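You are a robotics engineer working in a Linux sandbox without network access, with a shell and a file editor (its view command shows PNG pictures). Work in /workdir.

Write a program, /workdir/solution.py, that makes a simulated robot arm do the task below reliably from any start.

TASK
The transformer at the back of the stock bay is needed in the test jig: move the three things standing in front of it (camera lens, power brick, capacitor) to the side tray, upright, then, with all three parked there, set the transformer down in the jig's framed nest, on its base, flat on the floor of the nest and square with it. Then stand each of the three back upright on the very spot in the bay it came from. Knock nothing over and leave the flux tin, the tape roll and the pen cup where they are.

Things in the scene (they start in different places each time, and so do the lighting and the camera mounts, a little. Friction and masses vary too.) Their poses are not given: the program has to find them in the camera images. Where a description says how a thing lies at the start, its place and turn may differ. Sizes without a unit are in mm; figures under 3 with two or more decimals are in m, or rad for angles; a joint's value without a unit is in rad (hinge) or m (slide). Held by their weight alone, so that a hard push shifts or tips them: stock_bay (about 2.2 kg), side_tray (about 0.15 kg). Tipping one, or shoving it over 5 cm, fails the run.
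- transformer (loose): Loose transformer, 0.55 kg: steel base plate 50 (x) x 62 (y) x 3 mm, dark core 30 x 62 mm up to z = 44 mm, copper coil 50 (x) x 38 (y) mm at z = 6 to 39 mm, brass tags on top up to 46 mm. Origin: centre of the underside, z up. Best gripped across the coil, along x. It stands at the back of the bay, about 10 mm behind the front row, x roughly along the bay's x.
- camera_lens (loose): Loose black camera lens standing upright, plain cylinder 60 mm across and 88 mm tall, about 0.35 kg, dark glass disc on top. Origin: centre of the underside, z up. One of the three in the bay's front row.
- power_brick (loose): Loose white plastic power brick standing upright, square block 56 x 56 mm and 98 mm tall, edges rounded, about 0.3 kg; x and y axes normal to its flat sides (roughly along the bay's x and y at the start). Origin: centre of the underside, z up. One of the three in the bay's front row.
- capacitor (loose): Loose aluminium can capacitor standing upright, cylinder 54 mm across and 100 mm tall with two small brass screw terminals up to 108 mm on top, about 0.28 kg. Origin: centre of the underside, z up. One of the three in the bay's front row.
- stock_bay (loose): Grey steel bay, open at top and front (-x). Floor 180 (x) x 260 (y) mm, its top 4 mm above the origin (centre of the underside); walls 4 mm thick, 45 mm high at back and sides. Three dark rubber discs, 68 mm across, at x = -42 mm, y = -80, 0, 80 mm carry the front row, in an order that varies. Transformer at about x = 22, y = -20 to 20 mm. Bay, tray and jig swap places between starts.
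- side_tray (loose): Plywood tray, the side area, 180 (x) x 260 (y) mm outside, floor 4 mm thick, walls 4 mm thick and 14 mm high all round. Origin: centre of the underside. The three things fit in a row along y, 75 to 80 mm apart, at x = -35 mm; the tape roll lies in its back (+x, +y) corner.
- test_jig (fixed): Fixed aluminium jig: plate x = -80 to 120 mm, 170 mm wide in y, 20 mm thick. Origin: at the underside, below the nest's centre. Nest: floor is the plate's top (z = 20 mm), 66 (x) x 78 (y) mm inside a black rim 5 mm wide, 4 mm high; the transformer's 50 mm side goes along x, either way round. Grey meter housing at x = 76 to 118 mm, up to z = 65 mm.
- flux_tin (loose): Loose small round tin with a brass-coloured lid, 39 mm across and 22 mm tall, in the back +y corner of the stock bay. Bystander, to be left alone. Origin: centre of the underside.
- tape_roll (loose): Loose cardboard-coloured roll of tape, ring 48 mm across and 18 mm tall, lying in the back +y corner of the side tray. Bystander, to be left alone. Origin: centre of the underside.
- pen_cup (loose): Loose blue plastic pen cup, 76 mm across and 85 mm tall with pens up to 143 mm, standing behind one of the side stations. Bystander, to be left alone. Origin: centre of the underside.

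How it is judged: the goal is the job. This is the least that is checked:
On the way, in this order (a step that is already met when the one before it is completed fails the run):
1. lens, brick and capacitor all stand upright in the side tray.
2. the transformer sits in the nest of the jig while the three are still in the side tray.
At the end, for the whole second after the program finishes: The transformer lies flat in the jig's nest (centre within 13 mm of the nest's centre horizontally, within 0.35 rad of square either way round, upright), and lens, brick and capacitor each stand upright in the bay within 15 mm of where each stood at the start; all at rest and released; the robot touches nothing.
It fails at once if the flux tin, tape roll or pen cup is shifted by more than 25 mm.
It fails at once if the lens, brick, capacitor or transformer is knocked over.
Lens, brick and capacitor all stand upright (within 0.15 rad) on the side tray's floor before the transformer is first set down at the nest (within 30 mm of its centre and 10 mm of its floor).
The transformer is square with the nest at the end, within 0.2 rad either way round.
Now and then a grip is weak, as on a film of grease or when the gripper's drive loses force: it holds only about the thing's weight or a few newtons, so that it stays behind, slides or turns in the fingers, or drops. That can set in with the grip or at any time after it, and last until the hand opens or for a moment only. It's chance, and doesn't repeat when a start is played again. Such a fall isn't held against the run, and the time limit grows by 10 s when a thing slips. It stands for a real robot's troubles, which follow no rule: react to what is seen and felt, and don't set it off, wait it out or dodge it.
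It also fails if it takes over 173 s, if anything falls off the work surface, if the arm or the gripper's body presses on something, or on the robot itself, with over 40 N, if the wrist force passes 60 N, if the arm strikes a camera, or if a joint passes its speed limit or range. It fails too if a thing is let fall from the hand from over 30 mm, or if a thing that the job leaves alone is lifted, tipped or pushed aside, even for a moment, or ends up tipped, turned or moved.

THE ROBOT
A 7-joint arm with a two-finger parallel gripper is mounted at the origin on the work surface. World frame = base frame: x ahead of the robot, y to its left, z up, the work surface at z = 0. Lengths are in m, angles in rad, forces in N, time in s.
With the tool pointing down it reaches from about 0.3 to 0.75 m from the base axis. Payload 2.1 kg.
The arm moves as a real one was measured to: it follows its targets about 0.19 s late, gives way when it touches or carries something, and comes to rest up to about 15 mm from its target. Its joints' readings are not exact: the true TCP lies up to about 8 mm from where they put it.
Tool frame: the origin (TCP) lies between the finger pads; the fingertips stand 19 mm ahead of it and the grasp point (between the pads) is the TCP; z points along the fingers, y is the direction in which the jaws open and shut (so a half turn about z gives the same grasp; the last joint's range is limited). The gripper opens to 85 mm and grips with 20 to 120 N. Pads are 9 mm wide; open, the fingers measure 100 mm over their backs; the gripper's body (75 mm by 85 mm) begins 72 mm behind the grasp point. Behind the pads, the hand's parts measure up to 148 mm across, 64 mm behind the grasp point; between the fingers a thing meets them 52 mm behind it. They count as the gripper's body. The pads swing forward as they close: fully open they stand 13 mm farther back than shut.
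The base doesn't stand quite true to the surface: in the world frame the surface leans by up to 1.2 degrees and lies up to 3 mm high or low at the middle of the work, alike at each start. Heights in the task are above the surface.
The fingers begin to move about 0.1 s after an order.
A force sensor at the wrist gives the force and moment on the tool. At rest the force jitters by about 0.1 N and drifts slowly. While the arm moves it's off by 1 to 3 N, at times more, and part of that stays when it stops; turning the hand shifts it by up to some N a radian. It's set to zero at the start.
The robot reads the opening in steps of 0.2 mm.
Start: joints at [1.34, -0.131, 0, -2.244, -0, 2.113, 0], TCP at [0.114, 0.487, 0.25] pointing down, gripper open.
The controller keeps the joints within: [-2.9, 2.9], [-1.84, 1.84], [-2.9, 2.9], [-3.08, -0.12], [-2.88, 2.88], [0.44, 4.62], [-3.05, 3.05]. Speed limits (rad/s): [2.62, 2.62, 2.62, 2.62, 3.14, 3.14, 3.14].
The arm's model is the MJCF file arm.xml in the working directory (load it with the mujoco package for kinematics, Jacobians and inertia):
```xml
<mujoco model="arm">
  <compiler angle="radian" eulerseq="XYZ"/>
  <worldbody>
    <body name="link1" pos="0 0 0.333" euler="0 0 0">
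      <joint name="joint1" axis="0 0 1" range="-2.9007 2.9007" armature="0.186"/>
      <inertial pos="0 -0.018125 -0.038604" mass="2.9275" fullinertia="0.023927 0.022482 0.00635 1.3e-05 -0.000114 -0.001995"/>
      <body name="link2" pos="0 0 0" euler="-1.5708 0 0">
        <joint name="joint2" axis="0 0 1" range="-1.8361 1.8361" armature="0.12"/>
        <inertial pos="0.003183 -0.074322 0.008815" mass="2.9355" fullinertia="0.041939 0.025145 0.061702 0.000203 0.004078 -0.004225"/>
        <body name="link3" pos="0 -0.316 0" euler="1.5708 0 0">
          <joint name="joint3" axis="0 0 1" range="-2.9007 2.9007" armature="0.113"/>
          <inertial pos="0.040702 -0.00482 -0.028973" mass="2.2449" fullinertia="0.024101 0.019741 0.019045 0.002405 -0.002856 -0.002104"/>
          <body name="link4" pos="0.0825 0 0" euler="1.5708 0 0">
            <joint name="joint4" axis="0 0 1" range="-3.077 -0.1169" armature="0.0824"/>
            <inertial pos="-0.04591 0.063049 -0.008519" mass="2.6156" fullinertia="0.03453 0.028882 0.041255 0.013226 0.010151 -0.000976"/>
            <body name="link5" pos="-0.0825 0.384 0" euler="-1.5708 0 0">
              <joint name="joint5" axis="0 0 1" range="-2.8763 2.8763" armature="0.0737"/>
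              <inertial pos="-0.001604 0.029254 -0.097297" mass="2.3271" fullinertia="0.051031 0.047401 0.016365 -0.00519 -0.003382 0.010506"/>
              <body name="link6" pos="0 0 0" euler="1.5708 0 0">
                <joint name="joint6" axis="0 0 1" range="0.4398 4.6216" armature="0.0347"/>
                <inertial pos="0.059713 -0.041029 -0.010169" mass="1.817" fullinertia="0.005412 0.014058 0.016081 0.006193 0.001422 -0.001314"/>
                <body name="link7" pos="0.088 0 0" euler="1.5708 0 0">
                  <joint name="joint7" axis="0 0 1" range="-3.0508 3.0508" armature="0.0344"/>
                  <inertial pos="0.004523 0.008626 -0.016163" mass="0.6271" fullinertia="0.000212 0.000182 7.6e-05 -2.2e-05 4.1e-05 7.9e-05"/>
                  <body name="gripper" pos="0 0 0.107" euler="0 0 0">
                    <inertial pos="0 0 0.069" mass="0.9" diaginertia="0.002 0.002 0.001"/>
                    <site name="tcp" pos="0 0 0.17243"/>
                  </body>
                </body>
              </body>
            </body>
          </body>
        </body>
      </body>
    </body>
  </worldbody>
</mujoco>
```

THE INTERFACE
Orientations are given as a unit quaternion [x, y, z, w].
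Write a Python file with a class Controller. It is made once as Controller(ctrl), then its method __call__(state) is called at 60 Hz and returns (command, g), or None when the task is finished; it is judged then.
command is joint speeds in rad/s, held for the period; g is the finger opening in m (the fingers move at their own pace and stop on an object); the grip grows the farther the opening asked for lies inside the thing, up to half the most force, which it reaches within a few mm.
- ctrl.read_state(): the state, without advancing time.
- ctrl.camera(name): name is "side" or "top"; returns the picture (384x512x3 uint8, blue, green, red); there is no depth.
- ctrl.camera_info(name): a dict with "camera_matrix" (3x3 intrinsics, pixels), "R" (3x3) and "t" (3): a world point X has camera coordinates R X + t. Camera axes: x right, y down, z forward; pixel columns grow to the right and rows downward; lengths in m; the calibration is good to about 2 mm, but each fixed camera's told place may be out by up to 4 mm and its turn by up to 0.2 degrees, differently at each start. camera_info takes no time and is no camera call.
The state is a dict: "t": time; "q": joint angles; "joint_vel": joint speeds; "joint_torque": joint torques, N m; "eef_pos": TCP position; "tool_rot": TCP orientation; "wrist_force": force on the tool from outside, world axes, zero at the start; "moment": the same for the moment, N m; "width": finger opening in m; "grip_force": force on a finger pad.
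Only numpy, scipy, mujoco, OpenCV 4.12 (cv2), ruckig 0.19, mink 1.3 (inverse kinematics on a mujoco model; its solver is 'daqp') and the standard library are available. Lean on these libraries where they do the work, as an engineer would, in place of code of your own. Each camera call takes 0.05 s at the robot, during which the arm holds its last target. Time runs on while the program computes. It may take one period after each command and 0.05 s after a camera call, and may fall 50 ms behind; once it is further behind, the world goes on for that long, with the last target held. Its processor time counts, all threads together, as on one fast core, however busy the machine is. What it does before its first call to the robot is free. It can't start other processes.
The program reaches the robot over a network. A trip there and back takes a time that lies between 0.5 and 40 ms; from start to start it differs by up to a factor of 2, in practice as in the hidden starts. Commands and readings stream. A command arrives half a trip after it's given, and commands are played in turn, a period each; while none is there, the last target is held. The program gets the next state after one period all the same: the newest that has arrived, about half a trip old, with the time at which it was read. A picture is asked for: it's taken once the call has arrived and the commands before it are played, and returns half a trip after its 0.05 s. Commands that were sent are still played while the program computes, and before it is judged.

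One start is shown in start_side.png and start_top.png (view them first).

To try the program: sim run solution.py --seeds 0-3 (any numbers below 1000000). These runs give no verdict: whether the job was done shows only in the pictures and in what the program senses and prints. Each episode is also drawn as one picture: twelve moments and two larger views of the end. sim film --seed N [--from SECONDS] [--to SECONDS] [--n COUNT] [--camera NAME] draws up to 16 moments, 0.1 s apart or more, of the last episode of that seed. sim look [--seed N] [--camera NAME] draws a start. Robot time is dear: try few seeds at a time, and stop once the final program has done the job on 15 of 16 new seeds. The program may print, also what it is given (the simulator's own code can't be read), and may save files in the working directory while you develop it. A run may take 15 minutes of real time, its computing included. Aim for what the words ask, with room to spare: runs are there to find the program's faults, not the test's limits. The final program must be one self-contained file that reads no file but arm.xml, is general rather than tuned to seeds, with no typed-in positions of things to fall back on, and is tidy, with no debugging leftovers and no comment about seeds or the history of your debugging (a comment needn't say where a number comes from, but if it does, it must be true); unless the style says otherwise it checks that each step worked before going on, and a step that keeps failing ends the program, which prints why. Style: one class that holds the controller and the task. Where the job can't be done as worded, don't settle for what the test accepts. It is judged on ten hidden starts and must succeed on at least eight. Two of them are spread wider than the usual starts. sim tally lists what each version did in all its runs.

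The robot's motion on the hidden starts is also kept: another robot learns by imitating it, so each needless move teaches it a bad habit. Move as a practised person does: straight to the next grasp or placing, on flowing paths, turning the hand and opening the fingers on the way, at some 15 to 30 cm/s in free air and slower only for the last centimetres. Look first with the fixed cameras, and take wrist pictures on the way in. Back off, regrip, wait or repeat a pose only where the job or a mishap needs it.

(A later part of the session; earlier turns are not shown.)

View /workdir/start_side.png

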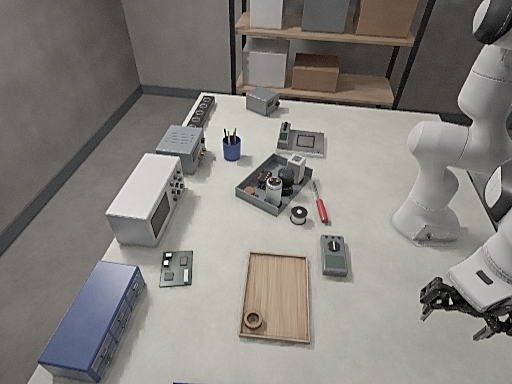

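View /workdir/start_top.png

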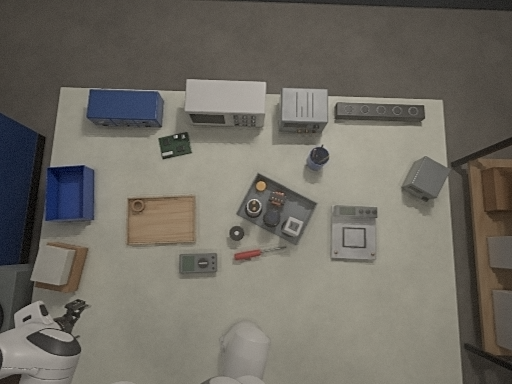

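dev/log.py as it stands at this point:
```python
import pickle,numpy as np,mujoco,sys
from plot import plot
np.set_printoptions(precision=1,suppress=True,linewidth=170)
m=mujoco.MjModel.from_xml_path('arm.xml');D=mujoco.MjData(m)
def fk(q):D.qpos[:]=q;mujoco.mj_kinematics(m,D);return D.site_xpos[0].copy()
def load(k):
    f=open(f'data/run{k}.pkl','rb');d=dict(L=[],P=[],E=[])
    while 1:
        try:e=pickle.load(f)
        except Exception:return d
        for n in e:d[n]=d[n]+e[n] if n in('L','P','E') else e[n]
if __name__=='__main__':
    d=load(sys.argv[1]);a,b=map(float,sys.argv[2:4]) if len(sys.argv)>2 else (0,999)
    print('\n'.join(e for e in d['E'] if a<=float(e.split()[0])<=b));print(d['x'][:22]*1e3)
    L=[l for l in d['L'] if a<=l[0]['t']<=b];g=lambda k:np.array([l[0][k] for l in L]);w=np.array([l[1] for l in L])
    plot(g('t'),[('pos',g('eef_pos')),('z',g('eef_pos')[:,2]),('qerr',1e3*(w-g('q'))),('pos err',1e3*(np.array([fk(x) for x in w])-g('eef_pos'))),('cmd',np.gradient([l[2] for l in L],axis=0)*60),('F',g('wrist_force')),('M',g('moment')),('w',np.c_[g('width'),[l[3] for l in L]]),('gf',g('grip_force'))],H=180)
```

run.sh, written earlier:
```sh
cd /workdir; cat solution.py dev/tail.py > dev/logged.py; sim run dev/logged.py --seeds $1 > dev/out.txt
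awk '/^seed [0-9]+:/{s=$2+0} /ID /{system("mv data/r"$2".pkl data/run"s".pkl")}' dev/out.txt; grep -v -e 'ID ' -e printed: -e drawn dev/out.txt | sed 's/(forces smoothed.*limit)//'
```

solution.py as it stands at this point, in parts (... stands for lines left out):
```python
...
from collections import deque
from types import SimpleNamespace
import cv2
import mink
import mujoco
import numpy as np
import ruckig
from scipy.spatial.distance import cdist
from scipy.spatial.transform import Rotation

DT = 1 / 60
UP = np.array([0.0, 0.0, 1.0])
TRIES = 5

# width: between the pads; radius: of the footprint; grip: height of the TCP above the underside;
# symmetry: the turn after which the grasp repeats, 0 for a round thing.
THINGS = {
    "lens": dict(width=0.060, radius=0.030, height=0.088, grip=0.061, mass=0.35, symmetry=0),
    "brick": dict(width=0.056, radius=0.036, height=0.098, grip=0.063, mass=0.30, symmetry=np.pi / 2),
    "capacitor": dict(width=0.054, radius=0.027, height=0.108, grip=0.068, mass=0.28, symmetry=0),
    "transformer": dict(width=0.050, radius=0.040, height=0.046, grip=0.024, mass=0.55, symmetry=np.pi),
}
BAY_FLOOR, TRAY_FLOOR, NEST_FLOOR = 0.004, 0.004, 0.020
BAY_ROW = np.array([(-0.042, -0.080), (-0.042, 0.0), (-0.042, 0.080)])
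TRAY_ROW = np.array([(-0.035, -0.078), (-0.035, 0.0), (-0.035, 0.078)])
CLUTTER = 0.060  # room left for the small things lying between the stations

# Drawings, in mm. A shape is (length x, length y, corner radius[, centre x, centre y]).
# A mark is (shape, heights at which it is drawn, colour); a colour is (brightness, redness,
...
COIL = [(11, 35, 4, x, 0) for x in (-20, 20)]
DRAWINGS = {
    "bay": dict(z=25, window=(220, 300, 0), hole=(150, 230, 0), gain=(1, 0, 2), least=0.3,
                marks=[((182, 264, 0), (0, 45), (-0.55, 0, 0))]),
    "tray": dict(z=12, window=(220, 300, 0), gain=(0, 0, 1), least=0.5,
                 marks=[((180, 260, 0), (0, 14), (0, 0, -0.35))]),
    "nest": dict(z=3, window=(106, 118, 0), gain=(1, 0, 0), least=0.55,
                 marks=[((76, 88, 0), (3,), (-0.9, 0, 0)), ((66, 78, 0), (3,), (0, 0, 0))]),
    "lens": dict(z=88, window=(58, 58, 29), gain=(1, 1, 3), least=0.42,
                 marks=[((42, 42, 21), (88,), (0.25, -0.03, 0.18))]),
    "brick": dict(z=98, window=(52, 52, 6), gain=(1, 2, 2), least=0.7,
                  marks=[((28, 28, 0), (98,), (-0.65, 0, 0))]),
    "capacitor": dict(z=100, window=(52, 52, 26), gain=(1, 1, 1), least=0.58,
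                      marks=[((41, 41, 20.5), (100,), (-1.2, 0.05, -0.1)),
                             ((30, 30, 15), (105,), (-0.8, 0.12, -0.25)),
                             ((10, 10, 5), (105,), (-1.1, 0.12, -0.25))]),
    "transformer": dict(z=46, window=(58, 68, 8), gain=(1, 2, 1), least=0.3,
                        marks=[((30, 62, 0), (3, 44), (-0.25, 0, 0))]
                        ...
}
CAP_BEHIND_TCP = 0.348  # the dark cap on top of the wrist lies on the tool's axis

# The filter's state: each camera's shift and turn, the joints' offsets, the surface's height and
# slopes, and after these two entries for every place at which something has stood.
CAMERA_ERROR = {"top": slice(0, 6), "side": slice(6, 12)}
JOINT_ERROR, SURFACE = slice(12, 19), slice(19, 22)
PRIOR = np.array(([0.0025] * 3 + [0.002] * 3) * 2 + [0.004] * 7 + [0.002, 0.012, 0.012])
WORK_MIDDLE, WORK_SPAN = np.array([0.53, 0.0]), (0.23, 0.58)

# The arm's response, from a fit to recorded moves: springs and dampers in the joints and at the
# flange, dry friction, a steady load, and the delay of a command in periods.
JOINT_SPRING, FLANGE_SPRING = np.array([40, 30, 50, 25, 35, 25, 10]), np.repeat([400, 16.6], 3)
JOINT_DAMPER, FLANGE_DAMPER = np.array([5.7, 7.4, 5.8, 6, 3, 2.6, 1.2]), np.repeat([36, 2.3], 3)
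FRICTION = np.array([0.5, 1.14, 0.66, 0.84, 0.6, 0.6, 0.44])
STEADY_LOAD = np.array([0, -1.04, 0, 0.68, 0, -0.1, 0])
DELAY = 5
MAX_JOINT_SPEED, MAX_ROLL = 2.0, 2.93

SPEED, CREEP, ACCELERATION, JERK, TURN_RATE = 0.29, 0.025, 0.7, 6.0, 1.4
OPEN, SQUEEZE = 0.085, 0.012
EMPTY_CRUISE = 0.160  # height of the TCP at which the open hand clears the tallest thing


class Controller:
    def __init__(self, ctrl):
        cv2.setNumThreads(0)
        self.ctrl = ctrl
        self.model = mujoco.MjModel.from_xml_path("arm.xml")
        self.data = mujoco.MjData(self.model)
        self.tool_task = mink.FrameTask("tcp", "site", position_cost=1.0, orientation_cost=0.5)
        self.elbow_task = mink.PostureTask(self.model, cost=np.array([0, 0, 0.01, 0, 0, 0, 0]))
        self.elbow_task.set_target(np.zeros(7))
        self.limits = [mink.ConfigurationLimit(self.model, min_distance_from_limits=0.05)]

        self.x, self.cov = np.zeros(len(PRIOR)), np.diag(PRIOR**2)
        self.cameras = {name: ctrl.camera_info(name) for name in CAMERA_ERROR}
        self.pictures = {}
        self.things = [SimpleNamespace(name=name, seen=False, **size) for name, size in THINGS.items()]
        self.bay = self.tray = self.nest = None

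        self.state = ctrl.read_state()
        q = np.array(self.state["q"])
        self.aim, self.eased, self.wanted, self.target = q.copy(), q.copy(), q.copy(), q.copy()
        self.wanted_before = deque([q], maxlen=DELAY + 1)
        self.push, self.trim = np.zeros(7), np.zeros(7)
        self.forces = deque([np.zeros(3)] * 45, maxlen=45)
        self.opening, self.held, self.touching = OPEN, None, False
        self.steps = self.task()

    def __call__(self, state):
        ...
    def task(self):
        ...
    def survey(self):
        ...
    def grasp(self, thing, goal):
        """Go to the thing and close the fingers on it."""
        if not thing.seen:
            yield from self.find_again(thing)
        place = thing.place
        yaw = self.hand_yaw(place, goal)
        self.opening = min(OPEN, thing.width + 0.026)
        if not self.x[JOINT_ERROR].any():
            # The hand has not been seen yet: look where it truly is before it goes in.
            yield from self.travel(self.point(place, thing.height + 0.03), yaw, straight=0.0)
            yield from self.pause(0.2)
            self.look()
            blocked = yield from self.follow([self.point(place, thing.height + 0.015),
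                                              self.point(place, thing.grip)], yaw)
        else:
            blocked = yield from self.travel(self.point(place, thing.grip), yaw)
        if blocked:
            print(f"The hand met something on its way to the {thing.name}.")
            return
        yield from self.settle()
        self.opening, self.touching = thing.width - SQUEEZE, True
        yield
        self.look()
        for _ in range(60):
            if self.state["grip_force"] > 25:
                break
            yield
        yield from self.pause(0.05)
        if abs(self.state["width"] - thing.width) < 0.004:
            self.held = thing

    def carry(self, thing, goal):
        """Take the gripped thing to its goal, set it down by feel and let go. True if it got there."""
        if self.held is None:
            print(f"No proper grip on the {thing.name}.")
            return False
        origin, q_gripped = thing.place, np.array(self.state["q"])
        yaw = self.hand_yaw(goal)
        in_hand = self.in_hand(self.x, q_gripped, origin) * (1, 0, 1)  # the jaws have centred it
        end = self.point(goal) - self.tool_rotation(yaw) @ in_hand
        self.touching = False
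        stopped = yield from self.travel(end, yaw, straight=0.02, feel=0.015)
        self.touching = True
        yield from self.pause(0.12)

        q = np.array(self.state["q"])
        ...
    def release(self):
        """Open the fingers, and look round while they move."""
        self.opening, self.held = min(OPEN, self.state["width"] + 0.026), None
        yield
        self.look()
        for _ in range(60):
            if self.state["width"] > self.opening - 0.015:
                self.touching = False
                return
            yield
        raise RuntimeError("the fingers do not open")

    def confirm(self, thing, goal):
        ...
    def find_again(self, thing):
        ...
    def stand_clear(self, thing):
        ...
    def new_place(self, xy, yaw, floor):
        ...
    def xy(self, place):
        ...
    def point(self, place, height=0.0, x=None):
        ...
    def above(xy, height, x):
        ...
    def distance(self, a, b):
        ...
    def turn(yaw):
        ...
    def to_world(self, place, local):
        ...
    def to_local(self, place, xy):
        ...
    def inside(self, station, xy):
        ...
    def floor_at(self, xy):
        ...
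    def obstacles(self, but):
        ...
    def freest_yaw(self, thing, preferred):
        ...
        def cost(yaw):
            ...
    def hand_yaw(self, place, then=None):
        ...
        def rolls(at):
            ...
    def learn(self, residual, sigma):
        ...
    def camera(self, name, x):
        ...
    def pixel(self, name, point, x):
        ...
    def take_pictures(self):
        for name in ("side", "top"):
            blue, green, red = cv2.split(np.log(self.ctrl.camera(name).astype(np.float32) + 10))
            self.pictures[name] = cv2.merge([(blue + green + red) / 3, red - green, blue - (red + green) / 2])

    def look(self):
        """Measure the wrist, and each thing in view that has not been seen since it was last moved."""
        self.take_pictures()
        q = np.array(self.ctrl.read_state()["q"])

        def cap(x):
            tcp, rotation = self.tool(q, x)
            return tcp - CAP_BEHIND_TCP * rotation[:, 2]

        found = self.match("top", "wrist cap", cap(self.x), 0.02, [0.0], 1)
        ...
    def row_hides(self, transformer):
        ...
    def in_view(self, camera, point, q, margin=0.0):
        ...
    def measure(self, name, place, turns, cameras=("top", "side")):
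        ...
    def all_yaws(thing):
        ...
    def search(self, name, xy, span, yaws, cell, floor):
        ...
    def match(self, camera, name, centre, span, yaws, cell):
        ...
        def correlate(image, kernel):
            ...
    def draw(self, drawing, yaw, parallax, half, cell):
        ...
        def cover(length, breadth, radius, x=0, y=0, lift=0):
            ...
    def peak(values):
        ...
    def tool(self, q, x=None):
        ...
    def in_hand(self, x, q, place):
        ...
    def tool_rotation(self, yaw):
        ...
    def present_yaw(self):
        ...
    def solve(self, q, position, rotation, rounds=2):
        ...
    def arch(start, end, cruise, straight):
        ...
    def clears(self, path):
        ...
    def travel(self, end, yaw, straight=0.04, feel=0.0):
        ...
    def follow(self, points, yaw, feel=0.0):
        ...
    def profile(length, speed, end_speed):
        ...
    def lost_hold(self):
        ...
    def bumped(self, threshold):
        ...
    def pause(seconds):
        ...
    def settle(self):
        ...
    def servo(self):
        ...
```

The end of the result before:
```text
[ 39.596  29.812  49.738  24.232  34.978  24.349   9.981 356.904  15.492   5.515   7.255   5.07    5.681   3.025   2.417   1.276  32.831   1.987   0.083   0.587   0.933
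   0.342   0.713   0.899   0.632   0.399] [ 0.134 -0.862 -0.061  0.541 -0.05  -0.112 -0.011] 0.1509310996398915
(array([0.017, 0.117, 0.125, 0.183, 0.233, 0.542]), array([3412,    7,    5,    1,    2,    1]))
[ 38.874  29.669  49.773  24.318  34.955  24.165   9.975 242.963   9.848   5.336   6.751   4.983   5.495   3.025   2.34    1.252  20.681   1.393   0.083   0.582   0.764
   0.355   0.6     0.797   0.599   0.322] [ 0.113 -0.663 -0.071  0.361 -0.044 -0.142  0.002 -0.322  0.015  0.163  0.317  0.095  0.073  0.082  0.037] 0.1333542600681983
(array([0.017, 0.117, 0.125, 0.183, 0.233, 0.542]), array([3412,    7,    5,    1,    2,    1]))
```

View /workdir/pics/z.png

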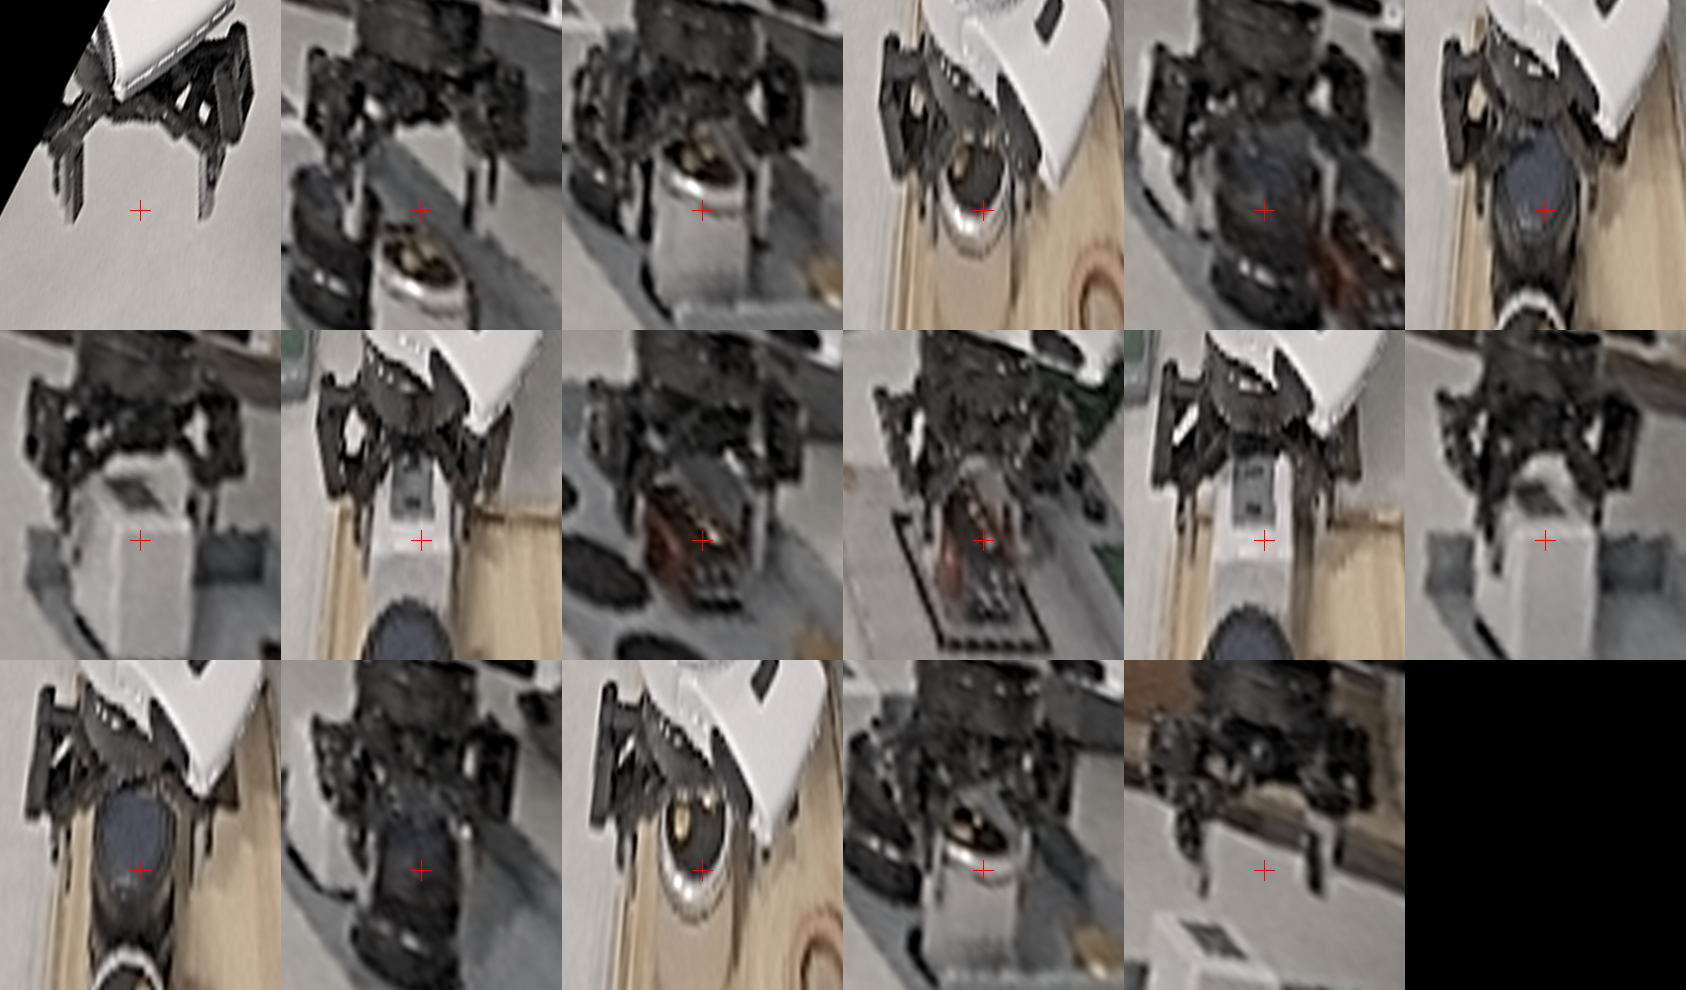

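```bash
cd /workdir; cat > dev/touch.py <<'E'
from log import *
d=load(sys.argv[1]);L=d['L']
for i in range(1,len(L)):
    if L[i][3]<L[i-1][3]-.02:
        fk(L[i][0]['q']);R=D.site_xmat[0].reshape(3,3).copy();S=[l[0] for l in L[i:i+16]]
        print('t %.1f'%S[0]['t'],R[:,1]);print(' w ',np.array([s['width']*1e3 for s in S]));print(' Fy',np.array([(s['wrist_force']-S[0]['wrist_force'])@R[:,1] for s in S]));print(' gf',np.array([s['grip_force'] for s in S]));print(' dy',np.array([1e3*(s['eef_pos']-S[0]['eef_pos'])@R[:,1] for s in S]))
E
python dev/touch.py 0; sim film --seed 0 --from 13.9 --to 14.5 --n 6
```

```text
t 5.2 [ 0.8 -0.5 -0. ]
 w  [80.  80.  75.3 72.8 70.3 67.8 65.3 62.8 60.3 57.8 55.3 53.1 52.3 52.3 52.3 52.3]
 Fy [ 0.   0.1 -0.4 -0.3 -0.4  0.1 -0.7  0.1  0.1  0.   0.4 -8.8  0.2  0.6 -0.6 -0.2]
 gf [ 0.   0.   0.   0.   0.   1.6  0.   0.3  0.2  0.1  0.3 28.9 64.  64.  64.  64. ]
 dy [ 0.  -0.   0.5  0.6  0.8  0.9  1.3  1.5  1.7  1.9  2.   2.1  2.6  2.9  3.1  3.1]
t 14.0 [ 0.8 -0.5  0. ]
 w  [85.  85.  80.3 77.8 75.3 72.8 70.3 67.8 65.3 63.  60.5 58.3 57.6 57.4 57.4 57.4]
 Fy [ 0.  -0.1  0.1  4.4  3.2  3.2  3.3  3.3  3.6  3.2  3.1 -2.   1.5  0.3  0.8  1. ]
 gf [ 0.   0.   0.   1.6  1.2  1.3  1.3  1.1  1.2  1.2  1.2 45.2 64.4 64.3 64.3 64.3]
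 dy [0.  0.1 0.2 0.5 1.2 2.  2.7 3.4 4.1 4.7 5.3 5.8 5.8 5.9 5.8 5.7]
t 22.5 [ 0.8 -0.5  0. ]
 w  [82.  82.  77.3 74.8 72.3 69.8 67.3 64.8 62.3 59.8 57.3 55.3 54.8 54.8 54.8 54.8]
 Fy [ 0.   0.1  0.2  0.3  0.2  0.5  0.2  0.3 -0.1  2.5  0.8 -7.8  1.4 -0.   0.4  0.9]
 gf [ 0.   0.   0.   0.   0.   0.   0.   0.   0.   1.5  0.3 41.9 64.5 64.5 64.5 64.5]
 dy [0.  0.1 0.6 0.6 0.6 0.6 0.6 0.6 0.6 0.6 1.  1.2 1.3 1.6 1.7 1.7]
t 30.6 [ 0.9 -0.5  0. ]
 w  [76.  76.  71.3 68.8 66.3 63.8 61.3 58.8 56.3 53.8 51.3 49.1 47.9 47.9 47.9 47.9]
 Fy [ 0.  -0.3 -0.2 -0.4 -0.3 -0.6 -0.3 -0.3 -0.3 -0.4 -0.1 -8.9  0.4 -0.1 -0.   0.5]
 gf [ 0.   0.   0.   0.   0.   0.   0.   0.   0.   0.   0.  30.  66.5 66.2 66.2 66.2]
 dy [0.  0.1 1.2 1.2 1.3 1.4 1.4 1.4 1.4 1.4 1.4 1.5 1.7 2.  2.1 2.1]
t 36.5 [1.  0.1 0. ]
 w  [82.  82.  61.1 58.6 56.1 54.8 54.8 54.8 54.8 54.8 54.8 54.8 54.8 54.8 54.8 54.8]
 Fy [ 0.   0.4 -0.2 -0.  -1.8 -1.7  0.3  0.2  0.2  0.6  0.1 -0.1 -0.4 -0.1  0.3 -0.1]
 gf [ 0.   0.   0.   0.   3.5 65.7 64.5 64.6 64.6 64.6 64.6 64.6 64.6 64.6 64.6 64.6]
 dy [ 0.  -0.1 -0.7 -0.7 -0.8 -0.6 -0.5 -0.4 -0.3 -0.3 -0.4 -0.6 -0.8 -1.1 -1.4 -1.6]
t 44.9 [1.  0.1 0. ]
 w  [85.  85.  71.6 69.1 66.6 64.1 61.6 59.3 57.9 57.8 57.8 57.8 57.8 57.8 57.8 57.8]
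 Fy [ 0.  -0.3 -0.6 -0.5 -0.6 -0.4  1.9 -1.2 -1.3  0.2 -0.8 -0.1 -0.7 -0.7 -0.7 -0.3]
 gf [ 0.   0.   0.   0.   0.   0.   1.4 18.4 65.4 64.4 64.4 64.4 64.5 64.5 64.5 64.6]
 dy [0.  0.1 0.7 0.7 0.7 0.7 0.7 1.1 1.4 1.5 1.6 1.6 1.6 1.5 1.3 1.2]
t 53.3 [1.  0.1 0. ]
 w  [80.  80.  75.3 72.8 70.3 67.8 65.3 62.8 60.3 57.8 55.4 53.1 52.4 52.4 52.4 52.4]
 Fy [ 0.  -0.  -0.3 -0.2 -0.2 -0.2 -0.3  0.2 -0.3 -0.1  1.6 -3.2  0.3  0.3 -0.4  0.6]
 gf [ 0.   0.   0.   0.   0.   0.   0.   0.   0.   0.   2.1 31.5 64.1 64.1 64.1 64.1]
 dy [0.  0.1 0.5 0.5 0.6 0.6 0.6 0.6 0.6 0.6 0.6 0.7 1.  1.1 1.2 1.3]
picture: /workdir/pics/part_0_0.png
```

```bash
cd /workdir; cat > dev/fit2.py <<'E'
from log import *
from scipy.signal import savgol_filter as sg
from scipy.optimize import least_squares
from scipy.interpolate import CubicSpline
np.set_printoptions(precision=3)
L=load(sys.argv[1])['L'];g=lambda k:np.array([l[0][k] for l in L]);qt=np.array([l[2] for l in L]);q=g('q');t=np.arange(len(q))/60
v=sg(q,7,3,1,1/60,axis=0);a=sg(q,9,3,2,1/60,axis=0);Js=[];tau=[];m.opt.gravity[:]=0
for i in range(len(q)):
    D.qpos[:]=q[i];D.qvel[:]=v[i];D.qacc[:]=a[i];mujoco.mj_inverse(m,D);J=np.zeros((6,7));mujoco.mj_jacBody(m,D,J[:3],J[3:],m.nbody-1);Js.append(J);tau.append(D.qfrc_inverse.copy())
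J0=np.array(Js);tau=np.array(tau);free=np.convolve(np.diff(g('t'),prepend=0)>.03,np.ones(45),'same')==0;ok=(abs(v)>.01)&free[:,None];print(ok.sum(0))
w=np.array([dict(lens=.35,brick=.3,capacitor=.28,transformer=.55).get(l[4],0) for l in L])*9.81
x0=np.r_[40,30,50,25,35,25,10,400,15,5,7,5,6,3,2.5,1.2,37,2,.08,np.ones(7)*.6];S=CubicSpline(t,qt)
def res(z):
    x=x0*np.exp(z[:26]);e=S(t-x[18])+z[35]*.01*S(t-x[18],2)-q;J=J0.copy();J[:,0]-=z[34]*J[:,4];J[:,1]+=z[34]*J[:,3]
    f=lambda kq,kx:np.diag(kq)+np.einsum('nij,i,nik->njk',J,np.repeat(kx,3),J)
    K=f(x[:7],x[7:9]);r=(K@e[...,None]-f(x[9:16],x[16:18])@v[...,None])[...,0]-tau-x[19:26]*np.sign(v)-z[26:33]-J[:,2]*w[:,None]*(1+z[33])
    Kk=K*(ok[:,:,None]&ok[:,None,:])+np.eye(7)*~ok[:,None,:]
    return np.r_[1e3*np.linalg.solve(Kk,(r*ok)[...,None])[...,0][ok],z*5]
r=least_squares(res,np.zeros(36));x=x0*np.exp(r.x[:26]);print(x[:9],x[9:18],x[18:],r.x[26:],res(r.x*0).std(),r.fun.std(),sep='\n')
E
python dev/fit2.py 0
```

```text
[2317 2571  299 2370  254 2048 2308]
[ 38.353  30.239  36.713  20.703  24.84   22.556   8.787 387.739  12.433]
[ 5.13   7.158  3.516  5.194  3.044  2.256  1.144 36.073  1.602]
[0.086 0.562 0.984 0.544 0.687 0.642 0.536 0.324]
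[ 0.124 -0.779 -0.023  0.42  -0.039 -0.129 -0.005  0.019 -0.007  0.013]
7.561458673027995
1.5098149258122104
```

```bash
cd /workdir; cat > dev/ed.py <<'E'
def edit(*pairs):
    s=open('/workdir/solution.py').read()
    for a,b in pairs:
        if isinstance(a,tuple):
            i=s.index(a[0]);j=s.index(a[1],i);s=s[:i]+b+s[j:]
        else:
            assert s.count(a)==1,(s.count(a),a);s=s.replace(a,b)
    open('/workdir/solution.py','w').write(s)
E
cd dev; python - <<'E'
from ed import edit
edit((("JOINT_SPRING, FLANGE_SPRING =","DELAY = 5"),'''JOINT_SPRING, FLANGE_SPRING = np.array([38.4, 30.2, 40, 20.7, 28, 22.6, 8.8]), np.repeat([388, 12.4], 3)
JOINT_DAMPER, FLANGE_DAMPER = np.array([5.1, 7.2, 4, 5.2, 3, 2.26, 1.14]), np.repeat([36, 1.6], 3)
FRICTION = np.array([0.56, 0.98, 0.54, 0.69, 0.64, 0.54, 0.32])
STEADY_LOAD = np.array([0.12, -0.78, 0, 0.42, 0, -0.13, 0])
'''),
("0.29, 0.025, 0.7, 6.0","0.29, 0.025, 0.55, 5.0"),
("[0.004] * 7","[0.005] * 7"),
("self.opening = min(OPEN, thing.width + 0.026)","self.opening = thing.gape"),
("min(OPEN, self.state[\"width\"] + 0.026), None","min(OPEN, max(self.opening, self.state[\"width\"] + 0.03)), None"),
(("# width: between","BAY_FLOOR, TRAY"),'''# width: between the pads; gape: opening of the hand around it; radius: of the footprint; grip: height
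# of the TCP above the underside; symmetry: the turn after which the grasp repeats, 0 if round.
THINGS = {
    "lens": dict(width=0.060, gape=0.085, radius=0.030, height=0.088, grip=0.061, mass=0.35, symmetry=0),
    "brick": dict(width=0.056, gape=0.085, radius=0.036, height=0.098, grip=0.063, mass=0.30, symmetry=np.pi / 2),
    "capacitor": dict(width=0.054, gape=0.085, radius=0.027, height=0.108, grip=0.068, mass=0.28, symmetry=0),
    "transformer": dict(width=0.050, gape=0.074, radius=0.040, height=0.046, grip=0.024, mass=0.55, symmetry=np.pi),
}
'''),
(('''        self.opening, self.touching = thing.width - SQUEEZE, True''','    def carry'),'''        self.opening, self.touching = thing.width - SQUEEZE, True
        unloaded = np.mean(np.array(self.forces)[-5:], axis=0)
        yield
        self.take_pictures()
        closing = []
        while len(closing) < 40 and self.state["grip_force"] < 40:
            yield
            closing.append(self.state)
        self.learn_from_first_touch(thing, closing, unloaded)
        self.study_pictures()
        yield from self.pause(0.05)
        if -0.005 < self.state["width"] - thing.width < 0.002:
            self.held = thing

    def learn_from_first_touch(self, thing, closing, unloaded):
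        """The opening at which one pad met the thing tells how far off centre the hand was."""
        for before, at in zip(closing, closing[1:]):
            if at["grip_force"] > 0.2:
                off = max(0.0, ((before["width"] + at["width"]) / 2 - thing.width) / 2)
                shove = (at["wrist_force"] - unloaded) @ self.tool(before["q"])[1][:, 1]
                if before["grip_force"] <= 0.2 and (off < 0.002 or abs(shove) > 1.0):
                    off = 0.0 if off < 0.002 else np.copysign(off, shove)
                    self.learn(lambda x: self.in_hand(x, before["q"], thing.place)[1:2] - off, 0.0015)
                return

'''),
('''blue - (red + green) / 2])

    def look(self):
        """Measure the wrist, and each thing in view that has not been seen since it was last moved."""
        self.take_pictures()
        q = np.array(self.ctrl.read_state()["q"])
''','''blue - (red + green) / 2])
            if name == "side":
                self.pictured = self.ctrl.read_state()

    def look(self):
        self.take_pictures()
        self.study_pictures()

    def study_pictures(self):
        """Measure the wrist, and each thing in view that has not been seen since it was last moved."""
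        q = self.pictured["q"]
'''),
("self.pictures = {}","self.pictures, self.pictured = {}, None"),
)
E
cd ..; time bash dev/run.sh 1-6; for k in 1 2 3 4 5 6; do echo == $k; python dev/log.py $k | grep -e CONF -e False -e '^\[' -e CARRY; done
```

```text
seed 1: ran (50.69 s, 0.55 s of it while the program computed)
  peaks : {'wrist_N': 10.61, 'joint_speed': 0.35}
    49.3 Done: the transformer is in the nest and the front row is back.
seed 2: ran (49.24 s, 0.57 s of it while the program computed)
  peaks : {'wrist_N': 13.54, 'joint_speed': 0.31}
    47.8 Done: the transformer is in the nest and the front row is back.
seed 3: ran (59.28 s, 0.57 s of it while the program computed)
  peaks : {'wrist_N': 12.07, 'joint_speed': 0.33}
    57.9 Done: the transformer is in the nest and the front row is back.
seed 4: ran (49.05 s, 0.6 s of it while the program computed)
  peaks : {'wrist_N': 10.58, 'joint_speed': 0.29}
    47.6 Done: the transformer is in the nest and the front row is back.
seed 5: ran (51.22 s, 0.55 s of it while the program computed)
  peaks : {'wrist_N': 10.21, 'joint_speed': 0.25}
    49.8 Done: the transformer is in the nest and the front row is back.
seed 6: ran (51.98 s, 0.54 s of it while the program computed)
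  peaks : {'wrist_N': 9.78, 'joint_speed': 0.31}
    50.6 Done: the transformer is in the nest and the front row is back.
6 run
== 1
4.47 CARRY lens [ 0.8  0.4 60.7] 0.057949 64.67202897848438
11.32 CONFIRM lens [-3.3  0.6] 0.000 True
11.32 CARRY brick [-0.2 -1.4 66.2] 0.054776 64.17623557601871
18.17 CONFIRM brick [1.9 1.5] 0.013 True
18.17 CARRY capacitor [-1.2 -1.4 70.9] 0.052438 63.93199475482106
25.21 CONFIRM capacitor [1.3 1.2] 0.000 True
25.21 CARRY transformer [-0.7 -1.1 27.8] 0.047762 65.24884344195016
30.57 CONFIRM transformer [-1.2  1.6] -0.009 True
30.57 CARRY capacitor [-2.  -0.2 69.3] 0.052271 65.13755241307081
37.41 CONFIRM capacitor [1.9 0.4] 0.000 True
37.41 CARRY brick [-0.3 -0.7 65. ] 0.054776 64.07282987578583
44.23 CONFIRM brick [ 2.3 -0.4] -0.011 True
44.23 CARRY lens [ 2.2 -0.1 63.1] 0.057782 64.59783140990112
49.28 CONFIRM lens [ 1. -1.] 0.000 True
[  1.6  -2.5  -1.1   2.4   1.   -0.5   0.    1.2   0.6  -0.2   0.1  -0.1  -2.1   3.9   0.8  -3.9   7.9 -12.    0.   -2.8  -7.2  -8.8]
== 2
4.96 CARRY lens [-1.5 -6.5 63.6] 0.057782 65.16170480253095
11.33 CONFIRM lens [-4.3 -4.3] 0.000 True
11.33 CARRY capacitor [-1.7  2.1 69.1] 0.052271 64.07646581796143
17.46 CONFIRM capacitor [ 0.4 -2.5] 0.000 True
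17.46 CARRY brick [ 0.8 -1.2 65.4] 0.054776 64.5064888242996
24.09 CONFIRM brick [ 0.5 -1.3] 0.018 True
24.09 CARRY transformer [ 0.5 -0.5 27.2] 0.047929 65.75209439824448
30.66 CONFIRM transformer [1.  1.5] -0.008 True
30.66 CARRY brick [-0.7  0.  65.1] 0.054776 64.5006245379345
36.75 CONFIRM brick [1.  1.5] 0.004 True
36.75 CARRY capacitor [-0.3 -0.8 70.2] 0.052438 64.59781768731773
42.85 CONFIRM capacitor [1.9 2.6] 0.000 True
42.85 CARRY lens [-1.1 -0.7 63.6] 0.057949 64.5140187478728
47.83 CONFIRM lens [0.4 3.7] 0.000 True
[ -2.3   0.4  -2.5  -0.5  -1.2  -1.2  -2.3  -0.6   0.6   1.5  -1.1   2.   -1.7   1.7   1.1  -1.5   6.7 -12.5   0.   -2.3  -1.2  -7.9]
== 3
4.39 CARRY lens [-0.3  0.4 60.7] 0.058116 64.47246079630531
12.70 CONFIRM lens [-0.7  4.8] 0.000 True
12.70 CARRY capacitor [ 0.2  0.7 71.2] 0.052438 64.7501969221048
20.89 CONFIRM capacitor [2.4 3.4] 0.000 True
20.89 CARRY brick [ 0.2 -1.3 65.9] 0.054776 64.52926853513873
29.52 CONFIRM brick [0.7 1.3] -0.038 True
29.52 CARRY transformer [-0.1  0.5 26.8] 0.047929 67.01582374969576
35.64 CONFIRM transformer [1.3 2.9] -0.017 True
35.64 CARRY brick [ 0.7  1.1 63.8] 0.054776 64.7346618458505
43.92 CONFIRM brick [1.1 0.1] 0.030 True
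43.92 CARRY capacitor [ 1.1 -0.1 70. ] 0.052438 64.59480796940625
52.06 CONFIRM capacitor [1.4 0.1] 0.000 True
52.06 CARRY lens [-1.  -1.1 63.1] 0.057782 64.35261591260087
57.88 CONFIRM lens [ 1.5 -3.7] 0.000 True
[  0.5   1.8  -2.5  -1.1  -0.5  -0.    0.3  -0.2  -1.1  -1.3   0.1  -0.3  -3.8   0.2   2.8  -2.8   7.1 -13.4   0.   -3.3  -3.8  -9. ]
== 4
4.61 CARRY brick [-0.4  3.1 61.6] 0.054776 65.62299322032679
11.12 CONFIRM brick [ 1.8 -1.7] -0.020 True
11.12 CARRY capacitor [-1.8 -1.1 69.9] 0.052438 64.42204112070613
16.98 CONFIRM capacitor [-0.3 -0.8] 0.000 True
16.98 CARRY lens [-0.6 -0.5 62.8] 0.057949 64.38664726919015
23.26 CONFIRM lens [-0.5 -1.7] 0.000 True
23.26 CARRY transformer [ 0.2  0.  27.4] 0.047762 65.90056234908843
31.10 CONFIRM transformer [2.1 2.1] -0.020 True
31.10 CARRY lens [ 0.9 -0.4 62.8] 0.057949 64.42914356671281
37.01 CONFIRM lens [1.  2.5] 0.000 True
37.01 CARRY capacitor [-0.7 -0.3 69.9] 0.052438 64.08276367932558
42.89 CONFIRM capacitor [1.6 3.2] 0.000 True
42.89 CARRY brick [-0.3 -1.5 65.6] 0.054776 64.54498975394017
47.64 CONFIRM brick [0.4 3.5] 0.010 True
[  0.8   0.6  -2.3   0.6   1.4  -2.9   0.3  -0.5   1.8   1.8   0.2   2.2  -3.1   1.3   0.8  -7.6   8.  -10.   -0.   -2.4  -0.9  -7.9]
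== 5
6.35 CARRY capacitor [-0.2 -1.4 67.5] 0.052104 64.22367471037433
12.68 CONFIRM capacitor [-1.8 -2.8] 0.000 True
12.68 CARRY lens [ 1.9  1.3 62.4] 0.05678 63.986033372489146
18.75 CONFIRM lens [-2.4 -2.3] 0.000 True
18.75 CARRY brick [ 1.   0.7 65.5] 0.054776 64.37486190494383
25.09 CONFIRM brick [ 0.9 -0.6] 0.005 True
25.09 CARRY transformer [ 0.   0.  26.6] 0.047762 66.62341190502048
32.81 CONFIRM transformer [ 0.5 -2. ] 0.032 True
32.81 CARRY brick [ 0.7 -0.1 64.5] 0.054776 64.19878142271166
38.90 CONFIRM brick [ 1.9 -0.5] -0.020 True
38.90 CARRY lens [ 0.2  1.3 63.4] 0.057949 64.67291804940942
44.99 CONFIRM lens [1.  1.8] 0.000 True
44.99 CARRY capacitor [-0.9  0.9 70.1] 0.052438 64.80799660552293
49.82 CONFIRM capacitor [3.  1.6] 0.000 True
[  0.5   0.6  -1.3   0.4   0.4  -2.    0.4   0.   -0.1  -0.5   0.4   1.4  -3.4  -0.3   2.   -5.4   9.8 -12.8   0.1  -2.8  -4.7  -9.1]
== 6
6.02 CARRY brick [-0.  -0.7 62.7] 0.054776 64.61714002106419
12.78 CONFIRM brick [-2.5 -3.9] -0.002 True
12.78 CARRY capacitor [ 2.2  0.2 68.7] 0.052104 64.2289915951551
19.06 CONFIRM capacitor [ 1.3 -2.1] 0.000 True
19.06 CARRY lens [ 1.   1.3 64.1] 0.057114 64.18994488022236
25.45 CONFIRM lens [-2.  -3.9] 0.000 True
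25.45 CARRY transformer [ 0.  -0.2 27.5] 0.047929 66.20186858810484
33.45 CONFIRM transformer [-0.2 -1.1] 0.041 True
33.45 CARRY lens [ 1.7  0.2 63.1] 0.057949 65.0503144217555
39.55 CONFIRM lens [ 1.6 -0. ] 0.000 True
39.55 CARRY capacitor [-0.4  1.4 70.1] 0.052438 64.73228143528104
45.74 CONFIRM capacitor [ 2.9 -1.1] 0.000 True
45.74 CARRY brick [-1.   1.3 65.2] 0.054776 64.66167943956634
50.58 CONFIRM brick [ 2.8 -0.8] 0.025 True
[  1.1   1.6  -1.6  -0.8   1.    1.   -0.1  -1.2  -1.3  -0.5  -0.2  -1.2  -1.5  -2.    2.6  -4.5   9.3 -13.6   0.   -3.1  -6.1  -9.1]

real	2m2.377s
user	0m0.053s
sys	0m0.023s
```

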